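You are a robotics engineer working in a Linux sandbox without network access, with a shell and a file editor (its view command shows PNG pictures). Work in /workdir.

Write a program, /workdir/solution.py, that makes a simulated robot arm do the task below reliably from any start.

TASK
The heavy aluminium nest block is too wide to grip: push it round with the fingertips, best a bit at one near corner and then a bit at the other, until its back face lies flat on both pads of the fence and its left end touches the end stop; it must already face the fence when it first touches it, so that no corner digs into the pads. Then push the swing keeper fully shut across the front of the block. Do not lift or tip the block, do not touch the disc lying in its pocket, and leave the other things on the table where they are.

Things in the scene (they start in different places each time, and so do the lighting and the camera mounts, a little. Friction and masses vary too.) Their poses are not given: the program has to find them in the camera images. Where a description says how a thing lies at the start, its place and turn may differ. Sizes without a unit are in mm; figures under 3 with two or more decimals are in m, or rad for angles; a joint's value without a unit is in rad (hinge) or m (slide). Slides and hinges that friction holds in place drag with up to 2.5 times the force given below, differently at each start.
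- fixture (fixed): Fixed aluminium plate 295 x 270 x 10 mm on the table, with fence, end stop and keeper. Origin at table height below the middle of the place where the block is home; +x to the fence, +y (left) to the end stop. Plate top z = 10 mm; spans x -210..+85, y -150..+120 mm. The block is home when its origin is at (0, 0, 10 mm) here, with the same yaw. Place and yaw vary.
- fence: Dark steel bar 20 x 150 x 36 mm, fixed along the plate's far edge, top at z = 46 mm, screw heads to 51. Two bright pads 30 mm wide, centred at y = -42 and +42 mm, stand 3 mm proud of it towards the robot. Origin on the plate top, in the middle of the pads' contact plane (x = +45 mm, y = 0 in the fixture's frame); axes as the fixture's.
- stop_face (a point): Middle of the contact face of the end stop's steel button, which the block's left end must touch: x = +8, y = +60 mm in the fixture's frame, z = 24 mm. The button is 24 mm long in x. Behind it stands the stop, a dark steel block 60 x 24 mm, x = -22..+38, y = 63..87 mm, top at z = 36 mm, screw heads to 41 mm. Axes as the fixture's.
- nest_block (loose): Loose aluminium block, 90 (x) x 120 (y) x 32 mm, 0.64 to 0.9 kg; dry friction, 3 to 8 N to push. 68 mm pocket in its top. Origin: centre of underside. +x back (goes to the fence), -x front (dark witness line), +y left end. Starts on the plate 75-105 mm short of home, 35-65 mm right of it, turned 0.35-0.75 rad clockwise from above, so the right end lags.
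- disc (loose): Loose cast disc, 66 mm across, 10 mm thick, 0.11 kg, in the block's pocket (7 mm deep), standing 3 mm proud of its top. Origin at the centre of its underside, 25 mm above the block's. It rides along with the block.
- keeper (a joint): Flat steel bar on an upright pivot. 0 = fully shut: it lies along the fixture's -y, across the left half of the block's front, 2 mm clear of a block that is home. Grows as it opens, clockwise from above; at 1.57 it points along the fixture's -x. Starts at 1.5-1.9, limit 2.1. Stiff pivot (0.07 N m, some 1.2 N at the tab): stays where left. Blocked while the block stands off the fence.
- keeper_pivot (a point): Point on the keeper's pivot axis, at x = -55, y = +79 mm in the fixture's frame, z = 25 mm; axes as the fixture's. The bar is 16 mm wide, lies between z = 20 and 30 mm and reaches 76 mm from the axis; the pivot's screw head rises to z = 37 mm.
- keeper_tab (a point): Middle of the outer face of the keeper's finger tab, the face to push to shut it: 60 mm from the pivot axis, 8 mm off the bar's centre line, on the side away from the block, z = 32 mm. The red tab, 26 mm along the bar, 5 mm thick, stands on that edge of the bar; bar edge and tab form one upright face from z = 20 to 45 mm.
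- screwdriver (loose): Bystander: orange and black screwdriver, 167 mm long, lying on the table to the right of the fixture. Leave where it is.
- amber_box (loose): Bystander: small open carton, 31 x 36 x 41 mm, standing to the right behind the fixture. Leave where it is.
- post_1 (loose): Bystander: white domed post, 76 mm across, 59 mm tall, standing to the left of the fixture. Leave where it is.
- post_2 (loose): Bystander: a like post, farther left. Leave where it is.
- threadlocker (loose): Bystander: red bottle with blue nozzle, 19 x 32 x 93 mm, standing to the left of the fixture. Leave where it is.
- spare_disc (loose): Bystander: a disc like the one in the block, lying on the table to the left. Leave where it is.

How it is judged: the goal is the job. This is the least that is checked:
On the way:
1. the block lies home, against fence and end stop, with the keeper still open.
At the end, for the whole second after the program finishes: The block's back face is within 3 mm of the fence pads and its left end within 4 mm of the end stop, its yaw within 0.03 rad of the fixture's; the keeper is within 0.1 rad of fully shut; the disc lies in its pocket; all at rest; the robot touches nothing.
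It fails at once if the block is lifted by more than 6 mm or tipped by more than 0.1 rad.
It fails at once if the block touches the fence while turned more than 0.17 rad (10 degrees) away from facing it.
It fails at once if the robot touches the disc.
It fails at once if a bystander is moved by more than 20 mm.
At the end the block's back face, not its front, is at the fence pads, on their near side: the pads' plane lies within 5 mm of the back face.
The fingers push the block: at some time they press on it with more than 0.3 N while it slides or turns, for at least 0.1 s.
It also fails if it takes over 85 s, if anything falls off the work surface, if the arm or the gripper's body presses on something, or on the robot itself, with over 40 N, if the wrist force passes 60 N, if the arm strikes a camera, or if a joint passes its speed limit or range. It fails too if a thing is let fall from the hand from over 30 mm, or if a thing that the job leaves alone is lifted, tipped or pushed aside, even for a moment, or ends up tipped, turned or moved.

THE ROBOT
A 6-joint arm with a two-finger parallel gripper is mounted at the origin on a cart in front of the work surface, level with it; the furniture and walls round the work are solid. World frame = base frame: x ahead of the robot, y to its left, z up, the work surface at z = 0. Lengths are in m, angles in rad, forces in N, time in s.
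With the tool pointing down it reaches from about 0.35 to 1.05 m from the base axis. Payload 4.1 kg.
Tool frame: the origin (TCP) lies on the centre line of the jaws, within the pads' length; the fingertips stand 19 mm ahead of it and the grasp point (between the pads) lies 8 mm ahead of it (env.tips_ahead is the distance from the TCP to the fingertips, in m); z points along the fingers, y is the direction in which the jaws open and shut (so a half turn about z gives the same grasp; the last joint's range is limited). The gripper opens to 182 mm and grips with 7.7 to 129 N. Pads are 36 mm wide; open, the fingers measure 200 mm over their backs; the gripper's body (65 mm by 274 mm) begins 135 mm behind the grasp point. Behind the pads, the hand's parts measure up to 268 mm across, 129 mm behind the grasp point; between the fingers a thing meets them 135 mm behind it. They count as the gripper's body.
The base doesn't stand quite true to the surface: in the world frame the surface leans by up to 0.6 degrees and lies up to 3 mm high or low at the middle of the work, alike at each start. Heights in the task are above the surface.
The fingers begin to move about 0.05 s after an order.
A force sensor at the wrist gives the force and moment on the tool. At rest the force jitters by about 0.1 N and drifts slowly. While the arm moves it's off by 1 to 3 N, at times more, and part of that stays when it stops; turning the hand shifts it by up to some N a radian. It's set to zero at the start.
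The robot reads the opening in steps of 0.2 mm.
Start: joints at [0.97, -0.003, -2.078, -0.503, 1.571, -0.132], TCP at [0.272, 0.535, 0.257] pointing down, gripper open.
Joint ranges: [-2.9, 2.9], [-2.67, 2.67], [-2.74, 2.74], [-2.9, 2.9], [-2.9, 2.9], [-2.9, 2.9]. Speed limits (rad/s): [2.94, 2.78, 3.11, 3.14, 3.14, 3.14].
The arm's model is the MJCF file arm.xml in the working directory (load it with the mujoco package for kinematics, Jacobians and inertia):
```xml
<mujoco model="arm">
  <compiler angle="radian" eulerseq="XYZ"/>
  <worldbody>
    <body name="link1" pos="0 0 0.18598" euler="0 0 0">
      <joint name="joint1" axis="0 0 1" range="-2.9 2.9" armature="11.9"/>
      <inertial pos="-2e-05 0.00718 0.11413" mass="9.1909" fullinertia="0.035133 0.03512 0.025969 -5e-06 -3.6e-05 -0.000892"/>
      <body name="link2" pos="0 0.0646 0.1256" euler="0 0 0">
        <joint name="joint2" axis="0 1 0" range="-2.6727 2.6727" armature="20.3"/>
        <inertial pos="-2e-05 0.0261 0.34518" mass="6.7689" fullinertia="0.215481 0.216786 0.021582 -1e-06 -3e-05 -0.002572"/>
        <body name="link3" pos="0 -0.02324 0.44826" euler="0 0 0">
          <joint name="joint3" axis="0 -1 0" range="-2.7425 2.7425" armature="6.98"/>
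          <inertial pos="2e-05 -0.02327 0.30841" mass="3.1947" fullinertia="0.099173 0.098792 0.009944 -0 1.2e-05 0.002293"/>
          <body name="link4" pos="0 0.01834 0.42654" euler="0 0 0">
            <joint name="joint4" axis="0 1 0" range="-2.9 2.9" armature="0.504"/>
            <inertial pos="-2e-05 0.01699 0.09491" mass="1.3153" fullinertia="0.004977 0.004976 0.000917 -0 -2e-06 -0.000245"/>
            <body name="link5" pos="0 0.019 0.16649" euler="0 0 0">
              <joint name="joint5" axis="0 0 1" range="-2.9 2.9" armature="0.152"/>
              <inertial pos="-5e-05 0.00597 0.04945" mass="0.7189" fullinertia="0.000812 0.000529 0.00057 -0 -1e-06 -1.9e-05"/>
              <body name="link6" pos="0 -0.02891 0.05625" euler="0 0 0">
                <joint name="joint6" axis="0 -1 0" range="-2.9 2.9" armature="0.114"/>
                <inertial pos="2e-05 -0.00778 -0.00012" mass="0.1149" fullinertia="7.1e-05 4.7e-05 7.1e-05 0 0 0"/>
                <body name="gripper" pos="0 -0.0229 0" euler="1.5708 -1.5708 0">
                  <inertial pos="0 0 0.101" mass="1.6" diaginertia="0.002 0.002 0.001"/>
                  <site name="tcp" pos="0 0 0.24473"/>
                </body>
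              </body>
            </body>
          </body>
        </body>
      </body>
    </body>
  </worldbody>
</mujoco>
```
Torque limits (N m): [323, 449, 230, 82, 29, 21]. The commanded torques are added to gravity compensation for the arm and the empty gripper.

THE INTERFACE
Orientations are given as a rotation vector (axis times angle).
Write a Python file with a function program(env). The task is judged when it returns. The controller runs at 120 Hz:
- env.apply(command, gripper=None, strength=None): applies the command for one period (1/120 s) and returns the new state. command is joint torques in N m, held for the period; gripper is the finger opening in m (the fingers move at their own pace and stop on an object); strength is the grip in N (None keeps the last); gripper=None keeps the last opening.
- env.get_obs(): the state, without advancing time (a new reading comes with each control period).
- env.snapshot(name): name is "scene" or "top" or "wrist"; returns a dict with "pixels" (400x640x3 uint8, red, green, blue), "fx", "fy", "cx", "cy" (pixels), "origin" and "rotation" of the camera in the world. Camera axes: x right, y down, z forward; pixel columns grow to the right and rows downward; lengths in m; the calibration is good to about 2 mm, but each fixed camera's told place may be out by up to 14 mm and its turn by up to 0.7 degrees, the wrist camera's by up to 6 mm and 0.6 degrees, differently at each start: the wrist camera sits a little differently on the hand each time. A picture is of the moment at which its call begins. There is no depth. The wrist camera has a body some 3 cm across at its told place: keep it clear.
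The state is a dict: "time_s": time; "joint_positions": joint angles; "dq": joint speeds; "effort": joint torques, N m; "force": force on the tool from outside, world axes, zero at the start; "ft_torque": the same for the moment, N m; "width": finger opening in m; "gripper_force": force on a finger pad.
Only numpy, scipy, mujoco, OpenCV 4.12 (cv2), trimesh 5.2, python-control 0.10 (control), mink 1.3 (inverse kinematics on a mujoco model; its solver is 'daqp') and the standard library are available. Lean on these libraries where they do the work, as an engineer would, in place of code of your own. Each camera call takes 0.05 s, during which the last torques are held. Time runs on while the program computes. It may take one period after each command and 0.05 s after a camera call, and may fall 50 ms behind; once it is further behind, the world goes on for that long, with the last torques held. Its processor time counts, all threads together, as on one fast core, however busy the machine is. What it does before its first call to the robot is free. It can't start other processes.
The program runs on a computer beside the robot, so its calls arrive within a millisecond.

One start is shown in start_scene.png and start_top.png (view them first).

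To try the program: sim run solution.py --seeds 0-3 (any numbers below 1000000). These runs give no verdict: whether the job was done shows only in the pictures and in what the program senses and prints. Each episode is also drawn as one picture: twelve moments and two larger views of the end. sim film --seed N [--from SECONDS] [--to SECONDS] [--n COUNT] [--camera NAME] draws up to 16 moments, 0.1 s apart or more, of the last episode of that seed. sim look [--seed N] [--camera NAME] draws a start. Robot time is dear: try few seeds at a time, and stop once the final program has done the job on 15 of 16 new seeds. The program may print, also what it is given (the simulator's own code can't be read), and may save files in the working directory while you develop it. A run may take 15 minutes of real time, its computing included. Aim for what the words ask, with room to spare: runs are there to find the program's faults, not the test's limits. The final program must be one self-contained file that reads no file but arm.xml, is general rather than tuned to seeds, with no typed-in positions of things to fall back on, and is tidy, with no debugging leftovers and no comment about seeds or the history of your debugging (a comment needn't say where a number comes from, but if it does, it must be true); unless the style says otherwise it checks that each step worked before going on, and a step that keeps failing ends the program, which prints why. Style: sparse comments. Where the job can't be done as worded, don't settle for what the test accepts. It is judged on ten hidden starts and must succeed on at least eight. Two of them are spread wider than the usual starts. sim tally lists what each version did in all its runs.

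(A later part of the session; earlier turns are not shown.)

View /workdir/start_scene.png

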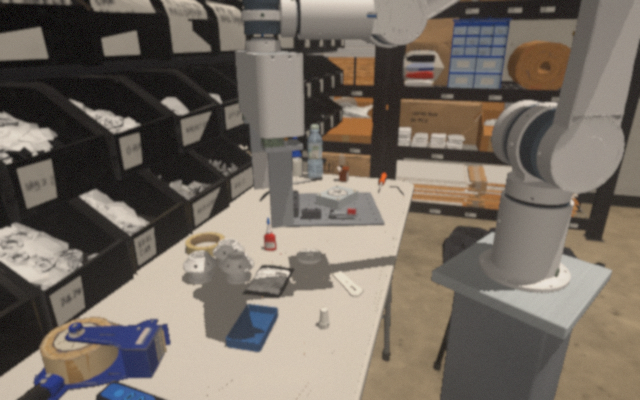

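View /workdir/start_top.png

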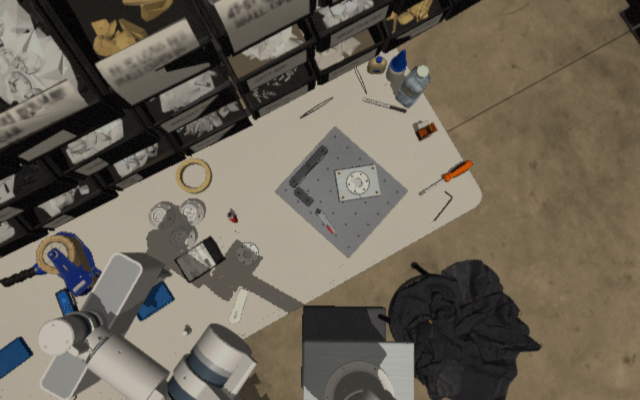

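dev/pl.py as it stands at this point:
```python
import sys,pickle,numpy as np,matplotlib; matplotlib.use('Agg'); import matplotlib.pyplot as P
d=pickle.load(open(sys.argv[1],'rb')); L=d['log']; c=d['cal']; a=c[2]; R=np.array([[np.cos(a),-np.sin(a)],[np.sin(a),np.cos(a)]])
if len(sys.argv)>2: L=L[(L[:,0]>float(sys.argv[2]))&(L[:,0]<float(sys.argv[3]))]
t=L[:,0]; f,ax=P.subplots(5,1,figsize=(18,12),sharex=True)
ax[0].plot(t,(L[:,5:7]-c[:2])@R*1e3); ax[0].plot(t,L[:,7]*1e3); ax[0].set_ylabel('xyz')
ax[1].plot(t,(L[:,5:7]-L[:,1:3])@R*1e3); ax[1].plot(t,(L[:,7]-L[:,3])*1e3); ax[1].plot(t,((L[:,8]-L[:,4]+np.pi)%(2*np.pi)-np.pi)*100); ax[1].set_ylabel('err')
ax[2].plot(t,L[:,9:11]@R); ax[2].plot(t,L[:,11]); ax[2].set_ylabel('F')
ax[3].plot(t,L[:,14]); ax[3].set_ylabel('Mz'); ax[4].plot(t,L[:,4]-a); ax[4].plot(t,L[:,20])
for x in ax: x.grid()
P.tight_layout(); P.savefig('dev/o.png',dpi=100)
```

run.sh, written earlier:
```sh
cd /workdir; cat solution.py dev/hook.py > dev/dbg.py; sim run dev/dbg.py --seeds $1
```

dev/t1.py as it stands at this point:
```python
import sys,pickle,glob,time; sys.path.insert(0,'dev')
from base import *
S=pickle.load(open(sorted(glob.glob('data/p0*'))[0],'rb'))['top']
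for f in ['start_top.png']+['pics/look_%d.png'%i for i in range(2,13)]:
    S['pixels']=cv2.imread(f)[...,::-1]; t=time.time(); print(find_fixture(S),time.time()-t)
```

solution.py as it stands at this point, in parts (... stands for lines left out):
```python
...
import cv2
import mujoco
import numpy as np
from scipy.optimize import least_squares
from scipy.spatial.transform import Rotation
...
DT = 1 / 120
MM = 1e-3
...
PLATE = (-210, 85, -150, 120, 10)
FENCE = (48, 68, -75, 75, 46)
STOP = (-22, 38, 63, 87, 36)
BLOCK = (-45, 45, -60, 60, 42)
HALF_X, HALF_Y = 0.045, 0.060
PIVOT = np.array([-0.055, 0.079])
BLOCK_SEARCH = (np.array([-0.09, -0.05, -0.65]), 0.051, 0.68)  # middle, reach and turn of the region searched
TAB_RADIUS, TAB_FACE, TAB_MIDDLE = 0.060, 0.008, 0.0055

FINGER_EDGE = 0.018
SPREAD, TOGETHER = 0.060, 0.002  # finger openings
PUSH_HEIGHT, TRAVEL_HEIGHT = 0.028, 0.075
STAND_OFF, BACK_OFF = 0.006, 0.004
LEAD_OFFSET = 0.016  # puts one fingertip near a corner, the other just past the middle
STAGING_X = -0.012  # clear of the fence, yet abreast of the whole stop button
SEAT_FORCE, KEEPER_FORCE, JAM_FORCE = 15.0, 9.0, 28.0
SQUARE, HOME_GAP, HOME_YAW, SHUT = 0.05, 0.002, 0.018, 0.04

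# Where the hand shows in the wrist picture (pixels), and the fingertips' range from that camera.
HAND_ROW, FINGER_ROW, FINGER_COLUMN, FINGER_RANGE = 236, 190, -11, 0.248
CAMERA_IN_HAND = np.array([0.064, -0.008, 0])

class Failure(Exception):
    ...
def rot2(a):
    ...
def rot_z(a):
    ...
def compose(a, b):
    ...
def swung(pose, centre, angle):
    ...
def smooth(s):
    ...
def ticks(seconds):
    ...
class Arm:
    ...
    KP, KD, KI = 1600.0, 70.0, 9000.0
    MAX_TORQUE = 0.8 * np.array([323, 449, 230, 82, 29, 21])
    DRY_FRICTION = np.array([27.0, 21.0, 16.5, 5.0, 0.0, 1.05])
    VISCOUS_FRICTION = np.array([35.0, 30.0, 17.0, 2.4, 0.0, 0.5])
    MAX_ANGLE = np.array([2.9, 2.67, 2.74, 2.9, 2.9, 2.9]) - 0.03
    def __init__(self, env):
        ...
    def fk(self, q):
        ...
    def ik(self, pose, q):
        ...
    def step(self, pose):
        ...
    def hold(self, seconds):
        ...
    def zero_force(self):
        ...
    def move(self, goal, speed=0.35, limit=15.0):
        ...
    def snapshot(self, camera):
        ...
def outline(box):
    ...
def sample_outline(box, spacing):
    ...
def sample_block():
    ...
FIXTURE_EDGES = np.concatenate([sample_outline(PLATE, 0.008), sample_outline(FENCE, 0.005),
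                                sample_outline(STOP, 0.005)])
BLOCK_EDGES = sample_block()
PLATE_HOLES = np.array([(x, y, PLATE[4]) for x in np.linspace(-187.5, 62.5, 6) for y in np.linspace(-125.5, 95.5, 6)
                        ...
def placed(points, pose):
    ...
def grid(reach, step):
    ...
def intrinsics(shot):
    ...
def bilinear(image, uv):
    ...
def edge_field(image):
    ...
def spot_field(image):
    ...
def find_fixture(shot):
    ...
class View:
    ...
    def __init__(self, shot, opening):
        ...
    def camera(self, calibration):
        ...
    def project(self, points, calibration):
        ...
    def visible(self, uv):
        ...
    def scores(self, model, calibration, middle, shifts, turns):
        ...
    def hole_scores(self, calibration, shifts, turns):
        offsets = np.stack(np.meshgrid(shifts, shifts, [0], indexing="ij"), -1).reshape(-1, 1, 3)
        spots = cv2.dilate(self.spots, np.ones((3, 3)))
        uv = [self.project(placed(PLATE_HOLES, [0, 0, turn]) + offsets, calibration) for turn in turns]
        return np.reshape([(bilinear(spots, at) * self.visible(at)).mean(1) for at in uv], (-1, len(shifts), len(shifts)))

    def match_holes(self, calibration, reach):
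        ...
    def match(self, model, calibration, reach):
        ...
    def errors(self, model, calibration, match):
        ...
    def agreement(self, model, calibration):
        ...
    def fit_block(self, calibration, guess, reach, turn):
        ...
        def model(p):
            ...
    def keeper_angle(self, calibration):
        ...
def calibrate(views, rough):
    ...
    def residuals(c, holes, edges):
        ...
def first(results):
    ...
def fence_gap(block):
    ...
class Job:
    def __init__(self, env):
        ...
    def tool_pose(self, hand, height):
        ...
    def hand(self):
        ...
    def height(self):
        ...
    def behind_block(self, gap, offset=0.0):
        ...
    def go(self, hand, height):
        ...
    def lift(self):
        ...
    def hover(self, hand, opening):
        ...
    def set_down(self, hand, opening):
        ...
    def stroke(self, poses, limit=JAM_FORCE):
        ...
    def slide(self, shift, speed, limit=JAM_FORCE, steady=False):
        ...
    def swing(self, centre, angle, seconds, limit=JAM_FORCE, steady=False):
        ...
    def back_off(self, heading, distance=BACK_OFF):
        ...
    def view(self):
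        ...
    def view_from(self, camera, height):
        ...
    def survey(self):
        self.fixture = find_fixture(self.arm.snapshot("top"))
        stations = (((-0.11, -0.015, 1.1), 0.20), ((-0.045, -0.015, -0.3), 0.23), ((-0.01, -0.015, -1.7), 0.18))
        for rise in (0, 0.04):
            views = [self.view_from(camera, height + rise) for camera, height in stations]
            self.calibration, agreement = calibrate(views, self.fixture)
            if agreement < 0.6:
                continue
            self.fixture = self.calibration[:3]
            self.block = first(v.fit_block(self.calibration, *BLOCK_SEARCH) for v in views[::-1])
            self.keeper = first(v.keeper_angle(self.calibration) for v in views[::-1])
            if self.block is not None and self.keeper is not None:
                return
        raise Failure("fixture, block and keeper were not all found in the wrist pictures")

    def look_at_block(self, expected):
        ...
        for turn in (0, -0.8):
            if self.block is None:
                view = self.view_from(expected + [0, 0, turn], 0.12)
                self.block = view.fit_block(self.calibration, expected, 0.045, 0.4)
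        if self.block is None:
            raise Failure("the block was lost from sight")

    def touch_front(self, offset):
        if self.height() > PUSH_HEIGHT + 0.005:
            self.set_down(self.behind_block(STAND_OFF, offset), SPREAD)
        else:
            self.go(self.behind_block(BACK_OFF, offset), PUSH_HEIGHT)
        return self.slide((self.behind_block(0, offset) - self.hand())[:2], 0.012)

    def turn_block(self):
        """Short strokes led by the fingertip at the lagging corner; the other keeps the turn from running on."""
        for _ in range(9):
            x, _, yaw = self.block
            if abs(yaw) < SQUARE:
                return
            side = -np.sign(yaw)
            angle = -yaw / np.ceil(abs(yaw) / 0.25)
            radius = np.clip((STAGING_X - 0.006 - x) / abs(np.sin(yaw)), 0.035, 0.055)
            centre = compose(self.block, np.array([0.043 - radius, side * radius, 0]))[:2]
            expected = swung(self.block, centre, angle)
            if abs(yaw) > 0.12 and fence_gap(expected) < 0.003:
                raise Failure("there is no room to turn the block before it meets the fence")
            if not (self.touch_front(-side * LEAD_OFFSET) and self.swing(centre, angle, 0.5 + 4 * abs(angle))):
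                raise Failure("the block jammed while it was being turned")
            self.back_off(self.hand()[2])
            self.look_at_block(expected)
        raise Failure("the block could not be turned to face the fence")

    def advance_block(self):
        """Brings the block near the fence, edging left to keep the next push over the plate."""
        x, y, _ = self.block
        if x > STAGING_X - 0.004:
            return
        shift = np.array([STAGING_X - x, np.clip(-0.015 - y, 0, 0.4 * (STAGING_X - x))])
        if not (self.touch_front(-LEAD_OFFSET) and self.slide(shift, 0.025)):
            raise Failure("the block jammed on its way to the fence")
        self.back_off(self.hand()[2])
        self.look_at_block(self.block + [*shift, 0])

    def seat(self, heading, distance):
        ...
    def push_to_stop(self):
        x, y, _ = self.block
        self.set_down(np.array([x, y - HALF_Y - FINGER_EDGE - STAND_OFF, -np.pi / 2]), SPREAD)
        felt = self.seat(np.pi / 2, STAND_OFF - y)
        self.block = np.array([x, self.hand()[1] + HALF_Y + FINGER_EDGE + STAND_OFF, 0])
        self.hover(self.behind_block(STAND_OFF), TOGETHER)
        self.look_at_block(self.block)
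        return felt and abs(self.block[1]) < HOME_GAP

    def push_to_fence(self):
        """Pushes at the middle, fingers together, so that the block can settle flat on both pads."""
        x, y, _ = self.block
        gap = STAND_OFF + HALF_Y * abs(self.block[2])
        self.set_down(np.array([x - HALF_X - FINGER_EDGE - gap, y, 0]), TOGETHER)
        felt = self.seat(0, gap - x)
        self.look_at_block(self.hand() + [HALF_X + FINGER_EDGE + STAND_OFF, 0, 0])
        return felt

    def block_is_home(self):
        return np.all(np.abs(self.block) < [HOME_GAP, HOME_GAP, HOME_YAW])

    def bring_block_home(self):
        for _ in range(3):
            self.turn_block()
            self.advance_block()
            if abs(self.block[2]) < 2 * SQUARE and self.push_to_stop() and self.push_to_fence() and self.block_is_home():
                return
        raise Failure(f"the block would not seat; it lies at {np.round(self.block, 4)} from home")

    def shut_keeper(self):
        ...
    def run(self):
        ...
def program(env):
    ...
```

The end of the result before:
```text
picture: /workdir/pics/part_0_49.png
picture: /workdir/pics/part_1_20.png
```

```bash
cd /workdir; sim film --seed 49 --camera wrist --from 10 --to 20 --n 9
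```

View /workdir/pics/part_2_49.png

View /workdir/pics/part_0_49.png

View /workdir/pics/part_1_20.png

```text
picture: /workdir/pics/part_2_49.png
```

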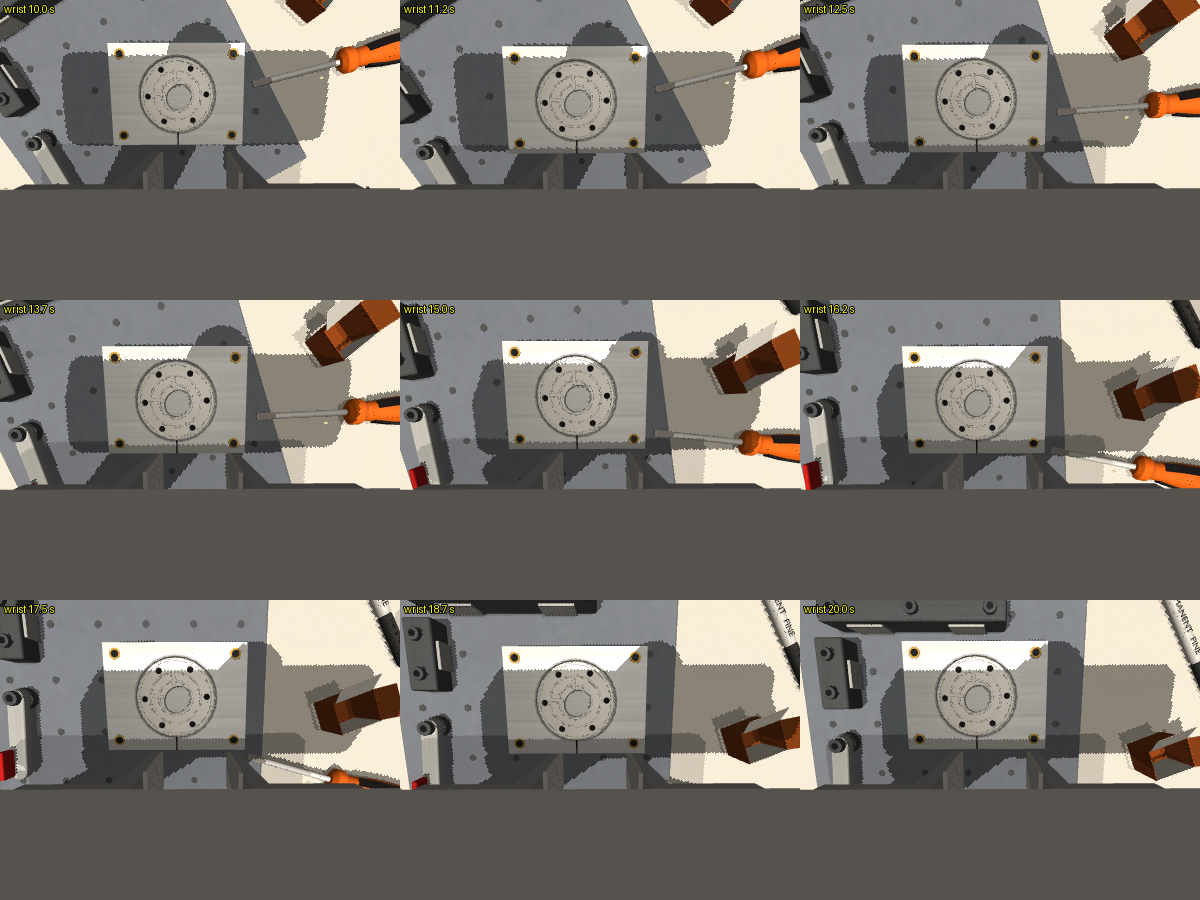

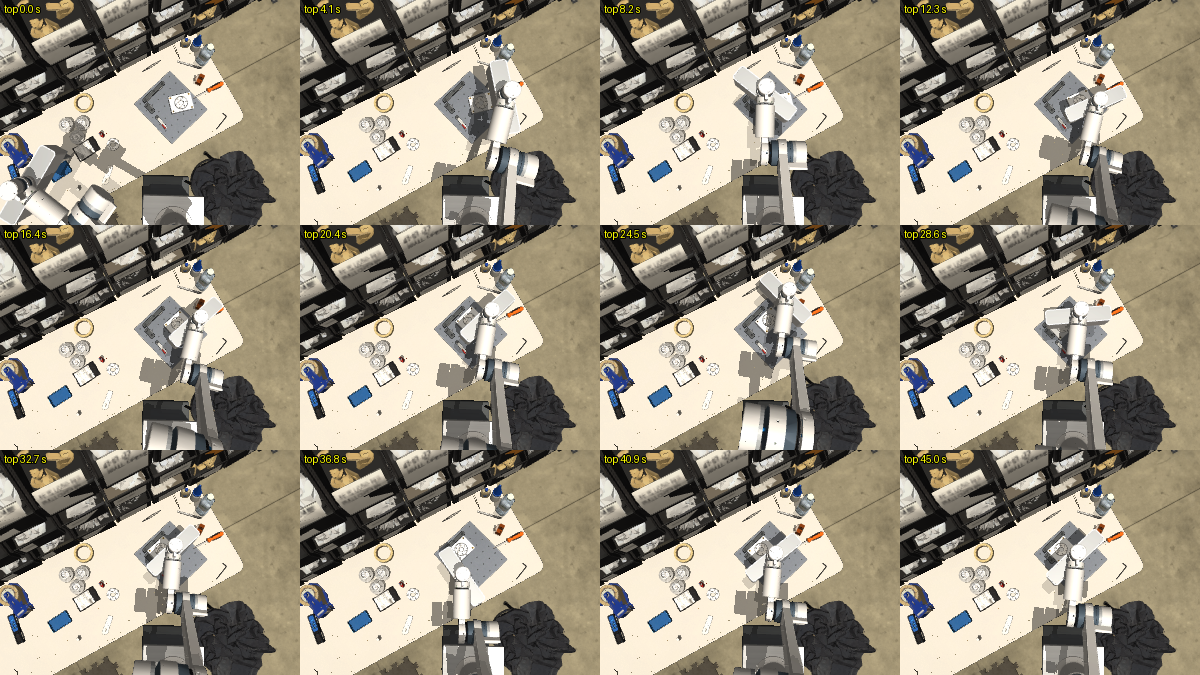

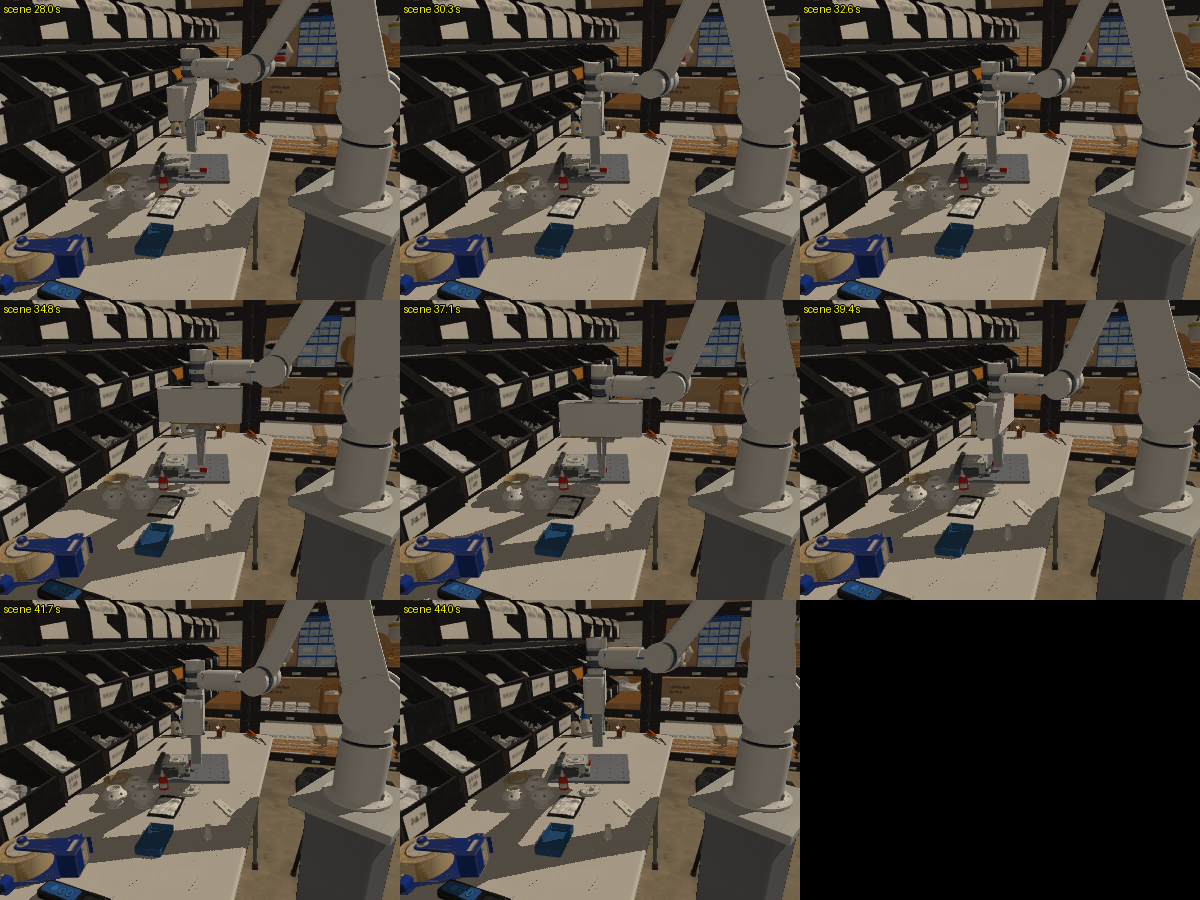

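```bash
cd /workdir; sim run solution.py --seeds 700-705; sim run solution.py --seeds 706-711; sim tally solution.py
```

```text
seed 700: ran (46.93 s, 1.21 s of it while the program computed)
  peaks (forces smoothed over 0.04 s; joint_speed as a share of its limit): {'wrist_N': 17.54, 'joint_speed': 0.67}
  printed:
    Done: block -0.1, 0.1 mm and -0.002 rad from home, keeper at -0.004 rad
seed 701: stopped at 22.87 s: the arm or the gripper's body pressed on something with over 40 N (gripper body/arm wrist3 on bin_row_2_c0) (22.87 s, 1.32 s of it while the program computed)
  peaks (forces smoothed over 0.04 s; joint_speed as a share of its limit): {'wrist_N': 40.75, 'joint_speed': 0.66}
  printed:
    Stopped: the hand met something on its way
seed 702: ran (45.03 s, 1.11 s of it while the program computed)
  peaks (forces smoothed over 0.04 s; joint_speed as a share of its limit): {'wrist_N': 16.1, 'joint_speed': 0.67}
  printed:
    Done: block 0.1, 0.1 mm and -0.001 rad from home, keeper at -0.000 rad
seed 703: ran (44.97 s, 1.76 s of it while the program computed)
  peaks (forces smoothed over 0.04 s; joint_speed as a share of its limit): {'wrist_N': 17.07, 'joint_speed': 0.7}
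  printed:
    Done: block -0.0, -0.4 mm and -0.001 rad from home, keeper at 0.003 rad
seed 704: ran (47.55 s, 1.3 s of it while the program computed)
  peaks (forces smoothed over 0.04 s; joint_speed as a share of its limit): {'wrist_N': 14.98, 'joint_speed': 0.67}
  printed:
    Done: block 0.3, 0.5 mm and -0.001 rad from home, keeper at -0.011 rad
seed 705: ran (46.29 s, 1.44 s of it while the program computed)
  peaks (forces smoothed over 0.04 s; joint_speed as a share of its limit): {'wrist_N': 17.4, 'joint_speed': 0.66}
  printed:
    Done: block 0.2, 0.4 mm and -0.000 rad from home, keeper at -0.005 rad
seed 700 drawn, picture: /workdir/pics/film_25_700.png
seed 701 drawn, picture: /workdir/pics/film_25_701.png
seed 702 drawn, picture: /workdir/pics/film_25_702.png
seed 703 drawn, picture: /workdir/pics/film_25_703.png
seed 704 drawn, picture: /workdir/pics/film_25_704.png
seed 705 drawn, picture: /workdir/pics/film_25_705.png
6 run
seed 706: ran (46.58 s, 1.52 s of it while the program computed)
  peaks (forces smoothed over 0.04 s; joint_speed as a share of its limit): {'wrist_N': 15.88, 'joint_speed': 0.67}
  printed:
    Done: block 0.2, -0.3 mm and -0.001 rad from home, keeper at -0.014 rad
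seed 707: ran (47.64 s, 1.56 s of it while the program computed)
  peaks (forces smoothed over 0.04 s; joint_speed as a share of its limit): {'wrist_N': 17.1, 'joint_speed': 0.66}
  printed:
    Done: block -0.1, 0.3 mm and -0.001 rad from home, keeper at -0.000 rad
seed 708: ran (48.48 s, 1.21 s of it while the program computed)
  peaks (forces smoothed over 0.04 s; joint_speed as a share of its limit): {'wrist_N': 16.8, 'joint_speed': 0.66}
  printed:
    Done: block 0.2, 0.2 mm and 0.000 rad from home, keeper at -0.012 rad
seed 709: ran (47.06 s, 1.44 s of it while the program computed)
  peaks (forces smoothed over 0.04 s; joint_speed as a share of its limit): {'wrist_N': 17.72, 'joint_speed': 0.67}
  printed:
    Done: block 0.1, 0.3 mm and 0.000 rad from home, keeper at -0.000 rad
seed 710: ran (47.58 s, 1.06 s of it while the program computed)
  peaks (forces smoothed over 0.04 s; joint_speed as a share of its limit): {'wrist_N': 17.87, 'joint_speed': 0.68}
  printed:
    Done: block 0.2, 0.1 mm and -0.000 rad from home, keeper at -0.004 rad
seed 711: ran (45.43 s, 1.06 s of it while the program computed)
  peaks (forces smoothed over 0.04 s; joint_speed as a share of its limit): {'wrist_N': 16.77, 'joint_speed': 0.67}
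  printed:
    Done: block -0.1, 0.2 mm and -0.002 rad from home, keeper at -0.001 rad
seed 706 drawn, picture: /workdir/pics/film_31_706.png
seed 707 drawn, picture: /workdir/pics/film_31_707.png
seed 708 drawn, picture: /workdir/pics/film_31_708.png
seed 709 drawn, picture: /workdir/pics/film_31_709.png
seed 710 drawn, picture: /workdir/pics/film_31_710.png
seed 711 drawn, picture: /workdir/pics/film_31_711.png
6 run
version 1, dev/p0.py: 2 runs, on seeds 0-1; peak wrist force 0 N, highest fall 0 mm, largest shift of a thing to be left alone 0 mm
version 2, dev/p1.py: 3 runs, on seeds 4,6,11; peak wrist force 4 N, highest fall 0 mm, largest shift of a thing to be left alone 0 mm
version 3, dev/dbg.py: 1 runs, on seeds 4; peak wrist force 23 N, highest fall 0 mm, largest shift of a thing to be left alone 0 mm
version 4, dev/dbg.py: 3 runs, on seeds 1,6,11; peak wrist force 17 N, highest fall 0 mm, largest shift of a thing to be left alone 0 mm
version 5, dev/dbg.py: 3 runs, on seeds 5,7,9; peak wrist force 18 N, highest fall 0 mm, largest shift of a thing to be left alone 1 mm
version 6, dev/dbg.py: 2 runs, on seeds 5,10; peak wrist force 17 N, highest fall 0 mm, largest shift of a thing to be left alone 1 mm
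version 7, dev/stress.py: 1 runs, on seeds 9; peak wrist force 17 N, highest fall 0 mm, largest shift of a thing to be left alone 1 mm
version 8, solution.py as it stands: 16 runs, on seeds 20,29,44,49,700-711; peak wrist force 41 N, highest fall 0 mm, largest shift of a thing to be left alone 1 mm
```

View /workdir/pics/film_25_701.png

```bash
cd /workdir; sim film --seed 701 --camera top --from 21.5 --to 22.8 --n 4; sim look --seed 701 --camera top
```

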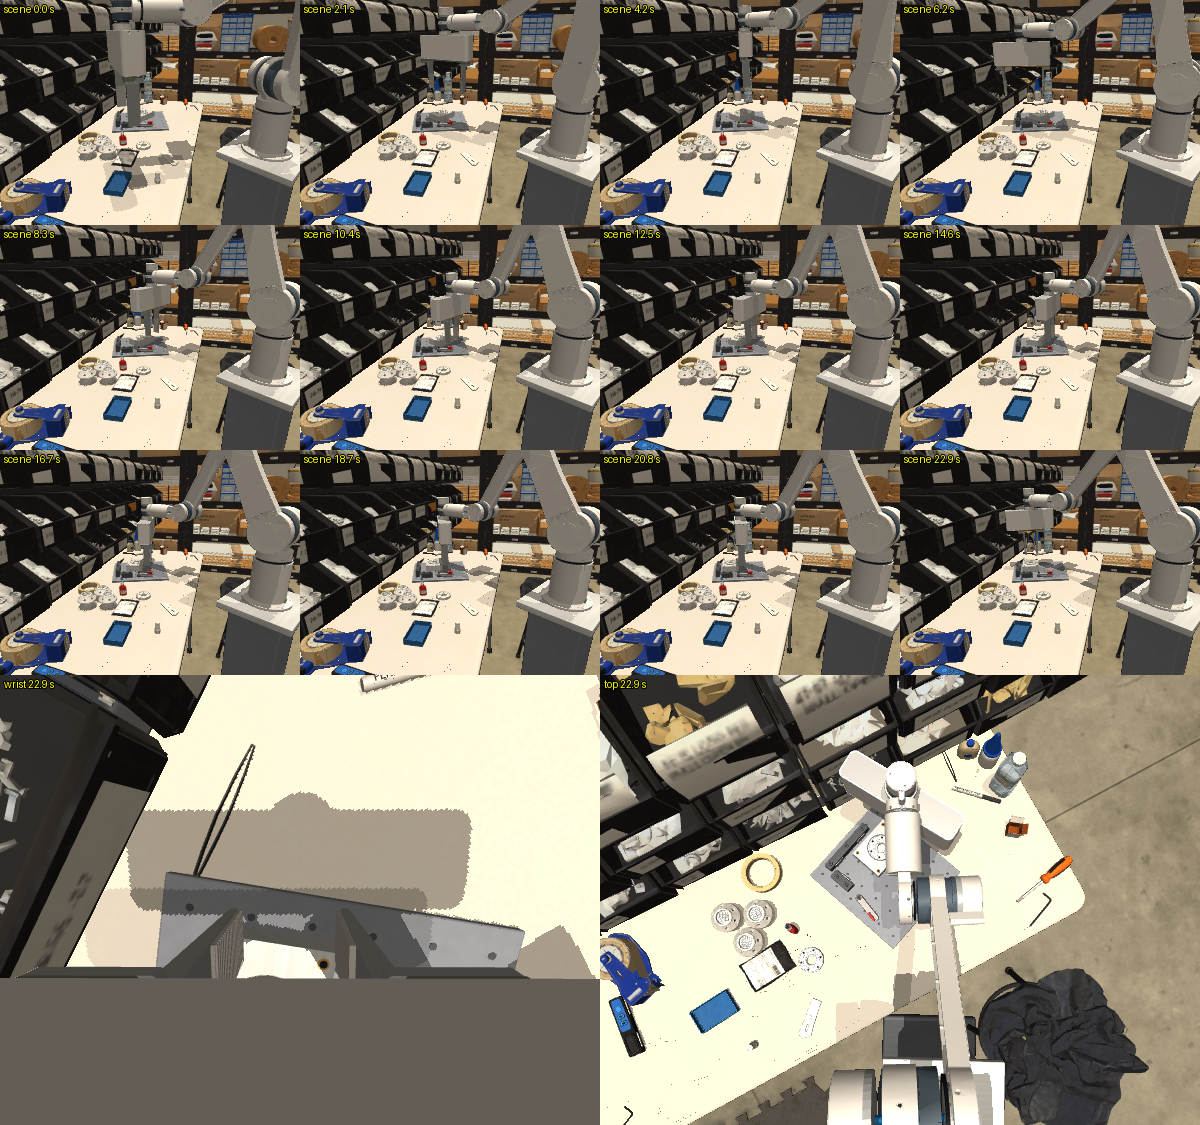

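```text
picture: /workdir/pics/part_3_701.png
picture: /workdir/pics/look_43.png
```

```bash
cd /workdir; cp solution.py dev/v8.py; python - <<'E'
s=open('solution.py').read()
def rep(a,b):
    global s
    assert a in s, a
    s=s.replace(a,b)
rep("FINGER_EDGE = 0.018\nSPREAD, TOGETHER = 0.060, 0.002  # finger openings","FINGER_EDGE, FINGER_BACK = 0.018, 0.010  # from the hand's axis, fingers together\nSPREAD, HALF_SPREAD, TOGETHER = 0.060, 0.040, 0.002  # finger openings")
rep("STAGING_X = -0.012  # clear of the fence, yet abreast of the whole stop button\n",
"TURNED_X = -0.050  # far enough back for the hand's long body, turned across, to stay over the plate\nSTAGING_X, STAGING_Y = -0.012, -0.006  # clear of fence and stop, abreast of the whole stop button\n")
rep("(((-0.11, -0.015, 1.1), 0.20), ((-0.045, -0.015, -0.3), 0.23), ((-0.01, -0.015, -1.7), 0.18))",
    "(((-0.15, -0.015, 1.1), 0.20), ((-0.045, -0.015, -0.3), 0.23), ((-0.07, -0.015, -1.7), 0.18))")
rep("np.clip((STAGING_X - 0.006 - x) / abs(np.sin(yaw)), 0.035, 0.055)","np.clip((TURNED_X - x) / abs(np.sin(yaw)), 0.035, 0.055)")
a=s.index("    def advance_block"); b=s.index("    def push_to_fence")
s=s[:a]+'''    def shift_block_left(self):
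        x, y, _ = self.block
        if y > STAGING_Y - 0.008:
            return
        gap = STAND_OFF + HALF_X * abs(self.block[2])
        self.set_down(np.array([x - 0.01, y - HALF_Y - FINGER_EDGE - gap, -np.pi / 2]), HALF_SPREAD)
        if not self.slide(np.array([0, STAGING_Y - y + gap]), 0.025):
            raise Failure("the block jammed on its way to the left")
        self.back_off(np.pi / 2)
        self.look_from_front(np.array([x, STAGING_Y, 0]), SPREAD)

    def advance_block(self):
        x, y, _ = self.block
        if x > STAGING_X - 0.004:
            return
        shift = np.array([STAGING_X - x, np.clip(STAGING_Y - y, 0, 0.3 * (STAGING_X - x))])
        if not (self.touch_front(0) and self.slide(shift, 0.025)):
            raise Failure("the block jammed on its way to the fence")
        self.back_off(self.hand()[2])
        self.look_at_block(self.block + [*shift, 0])

    def seat(self, heading, distance):
        """Pushes the block `distance` and a little more; returns whether it was felt to butt."""
        direction = rot2(heading)[:, 0]
        ran_free = (self.slide(direction * max(distance - 0.004, 0), 0.02, SEAT_FORCE)
                    and self.slide(direction * 0.012, 0.005, SEAT_FORCE, steady=True))
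        self.back_off(heading, STAND_OFF)
        return not ran_free

    def push_to_stop(self):
        """Pushes the right end with the back of a fingertip, in line with the stop's button."""
        x, y, _ = self.block
        self.set_down(np.array([x + 0.01, y - HALF_Y - FINGER_BACK - STAND_OFF, 0]), TOGETHER)
        felt = self.seat(np.pi / 2, STAND_OFF - y)
        self.look_from_front(np.array([x, self.hand()[1] + HALF_Y + FINGER_BACK + STAND_OFF, 0]), TOGETHER)
        return felt and abs(self.block[1]) < HOME_GAP

'''+s[b:]
rep('''    def touch_front(self''','''    def look_from_front(self, expected, opening):
        self.hover(expected - [HALF_X + FINGER_EDGE + STAND_OFF, 0, 0], opening)
        self.look_at_block(expected)

    def touch_front(self''')
rep('''            self.advance_block()
            if abs(self.block[2]) < 2 * SQUARE and self.push_to_stop() and self.push_to_fence() and self.block_is_home():
''','''            self.shift_block_left()
            self.advance_block()
            if (self.block_is_square() and self.push_to_stop()
                    and self.block_is_square() and self.push_to_fence() and self.block_is_home()):
''')
rep('''    def block_is_home(self):''','''    def block_is_square(self):
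        return abs(self.block[2]) < SQUARE

    def block_is_home(self):''')
rep('''            x, _, yaw = self.block
            if abs(yaw) < SQUARE:
                return
''','''            if self.block_is_square():
                return
            x, _, yaw = self.block
''')
rep('''        return np.reshape([(bilinear(spots, at) * self.visible(at)).mean(1) for at in uv], (-1, len(shifts), len(shifts)))''',
'''        scores = [(bilinear(spots, at) * self.visible(at)).mean(1) for at in uv]
        return np.reshape(scores, (len(turns), len(shifts), len(shifts)))''')
rep("        x, y, _ = self.block\n        self.set_down(np.array([x + 0.01, y - HALF_Y","        x, y, _ = self.block\n        self.set_down(np.array([x + 0.005, y - HALF_Y")
rep('"""Pushes the right end with the back of a fingertip, in line with the stop\'s button."""','"""Pushes the right end with the back of a fingertip, so that the hand need not turn across."""')
open('solution.py','w').write(s)
E
cat > dev/t12.py <<'E'
import sys,pickle,glob; sys.path.insert(0,'.')
from solution import *
S=pickle.load(open(sorted(glob.glob('data/p0*'))[0],'rb'))['top']
n=np.array([np.cos(.49),np.sin(.49)]); out=[]
for i in range(2,44):
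    S['pixels']=cv2.imread('pics/look_%d.png'%i)[...,::-1]; p=find_fixture(S)
    out.append([round(1e3*n@compose(p,np.array([*c,0]))[:2]) for c in ((.125,-.17),(.077,-.185))])
print(out[-1],sorted(out)[::-1])
E
python dev/t12.py; sh dev/run.sh 701,6; python dev/pl.py $(ls -t data/r_* | head -1) 18 60
```

View /workdir/dev/o.png

```text
[857, 817] [[857, 817], [829, 790], [811, 769], [803, 763], [795, 754], [794, 751], [793, 752], [788, 743], [784, 739], [783, 743], [776, 733], [772, 729], [770, 725], [762, 721], [760, 718], [757, 718], [752, 707], [751, 706], [748, 704], [748, 703], [742, 696], [741, 699], [738, 697], [737, 693], [737, 693], [733, 691], [732, 690], [731, 690], [729, 685], [726, 682], [722, 676], [721, 679], [721, 676], [714, 672], [714, 671], [712, 669], [707, 665], [704, 659], [695, 654], [691, 648], [676, 630], [665, 621]]
seed 701: ran (55.23 s, 1.15 s of it while the program computed)
  peaks (forces smoothed over 0.04 s; joint_speed as a share of its limit): {'wrist_N': 16.37, 'joint_speed': 0.68}
  printed:
      cal [0.6686 0.2285 0.9092] (array([ 0.6615,  0.2248,  0.8793, -0.0004,  0.0045, -0.0048,  0.0006, -0.0043, -0.0025, -0.0001, -0.009 ,  0.0018]), np.float64(0.9239766081871345))
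      t=6.4 exp [-90.   -50.    -0.65] got (array([-77.121, -56.063,  -0.794]), 0.92)
      keeper 1.7374238444722818
      t=12.1 exp [-71.963 -61.646  -0.596] got (array([-71.645, -61.444,  -0.596]), 0.93)
      t=14.4 exp [-65.345 -65.87   -0.398] got (array([-65.21 , -66.005,  -0.398]), 0.89)
      t=16.6 exp [-57.98  -69.02   -0.199] got (array([-57.742, -68.985,  -0.2  ]), 0.91)
      t=18.9 exp [-50.081 -70.566   0.   ] got (array([-49.839, -70.367,  -0.001]), 0.89)
      t=28.2 exp [-49.839  -6.      0.   ] got (array([-49.851,  -5.886,  -0.   ]), 0.88)
      t=32.6 exp [-12.     -5.886  -0.   ] got (array([-11.917,  -5.852,  -0.001]), 0.84)
      t=38.9 exp [-11.917   0.958   0.   ] got (array([-11.975,   0.151,   0.002]), 0.88)
      t=42.9 exp [0.625 0.151 0.   ] got (array([0.016, 0.155, 0.001]), 0.86)
      keeper 0.003527465986344097
      t=53.7 exp [0.016 0.155 0.001] got (array([ 0.085,  0.189, -0.001]), 0.91)
    Done: block 0.1, 0.2 mm and -0.001 rad from home, keeper at 0.004 rad
    data/r_132_44.pkl
seed 6: ran (54.73 s, 1.21 s of it while the program computed)
  peaks (forces smoothed over 0.04 s; joint_speed as a share of its limit): {'wrist_N': 15.9, 'joint_speed': 0.68}
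  printed:
      cal [0.6535 0.0595 0.7492] (array([ 0.6536,  0.0634,  0.7249,  0.0008,  0.0037, -0.0048, -0.0022, -0.0021,  0.0035,  0.002 , -0.0018,  0.0035]), np.float64(0.7720588235294118))
      t=7.0 exp [-90.   -50.    -0.65] got (array([-75.444, -46.139,  -0.788]), 0.92)
      keeper 1.491652763491653
      t=12.6 exp [-70.884 -51.705  -0.591] got (array([-70.726, -52.158,  -0.591]), 0.91)
      t=14.9 exp [-64.815 -56.614  -0.394] got (array([-64.388, -56.616,  -0.393]), 0.91)
      t=17.1 exp [-57.645 -59.781  -0.197] got (array([-57.188, -59.8  ,  -0.196]), 0.93)
      t=19.4 exp [-50.117 -61.696   0.   ] got (array([-49.731, -61.589,   0.001]), 0.92)
      t=28.3 exp [-49.731  -6.      0.   ] got (array([-49.848,  -6.478,   0.002]), 0.93)
      t=32.7 exp [-12.     -6.      0.002] got (array([-11.618,  -5.871,   0.004]), 0.9)
      t=39.0 exp [-11.618   0.875   0.   ] got (array([-11.919,  -0.665,   0.001]), 0.92)
      t=43.1 exp [ 1.042 -0.665  0.   ] got (array([ 0.282, -0.942, -0.   ]), 0.89)
      keeper -0.0032166368242207144
      t=53.2 exp [ 0.282 -0.942 -0.   ] got (array([ 0.205, -0.585, -0.002]), 0.91)
    Done: block 0.2, -0.6 mm and -0.002 rad from home, keeper at -0.003 rad
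    data/r_130_12.pkl
seed 6 drawn, picture: /workdir/pics/film_33_6.png
seed 701 drawn, picture: /workdir/pics/film_33_701.png
2 run
```

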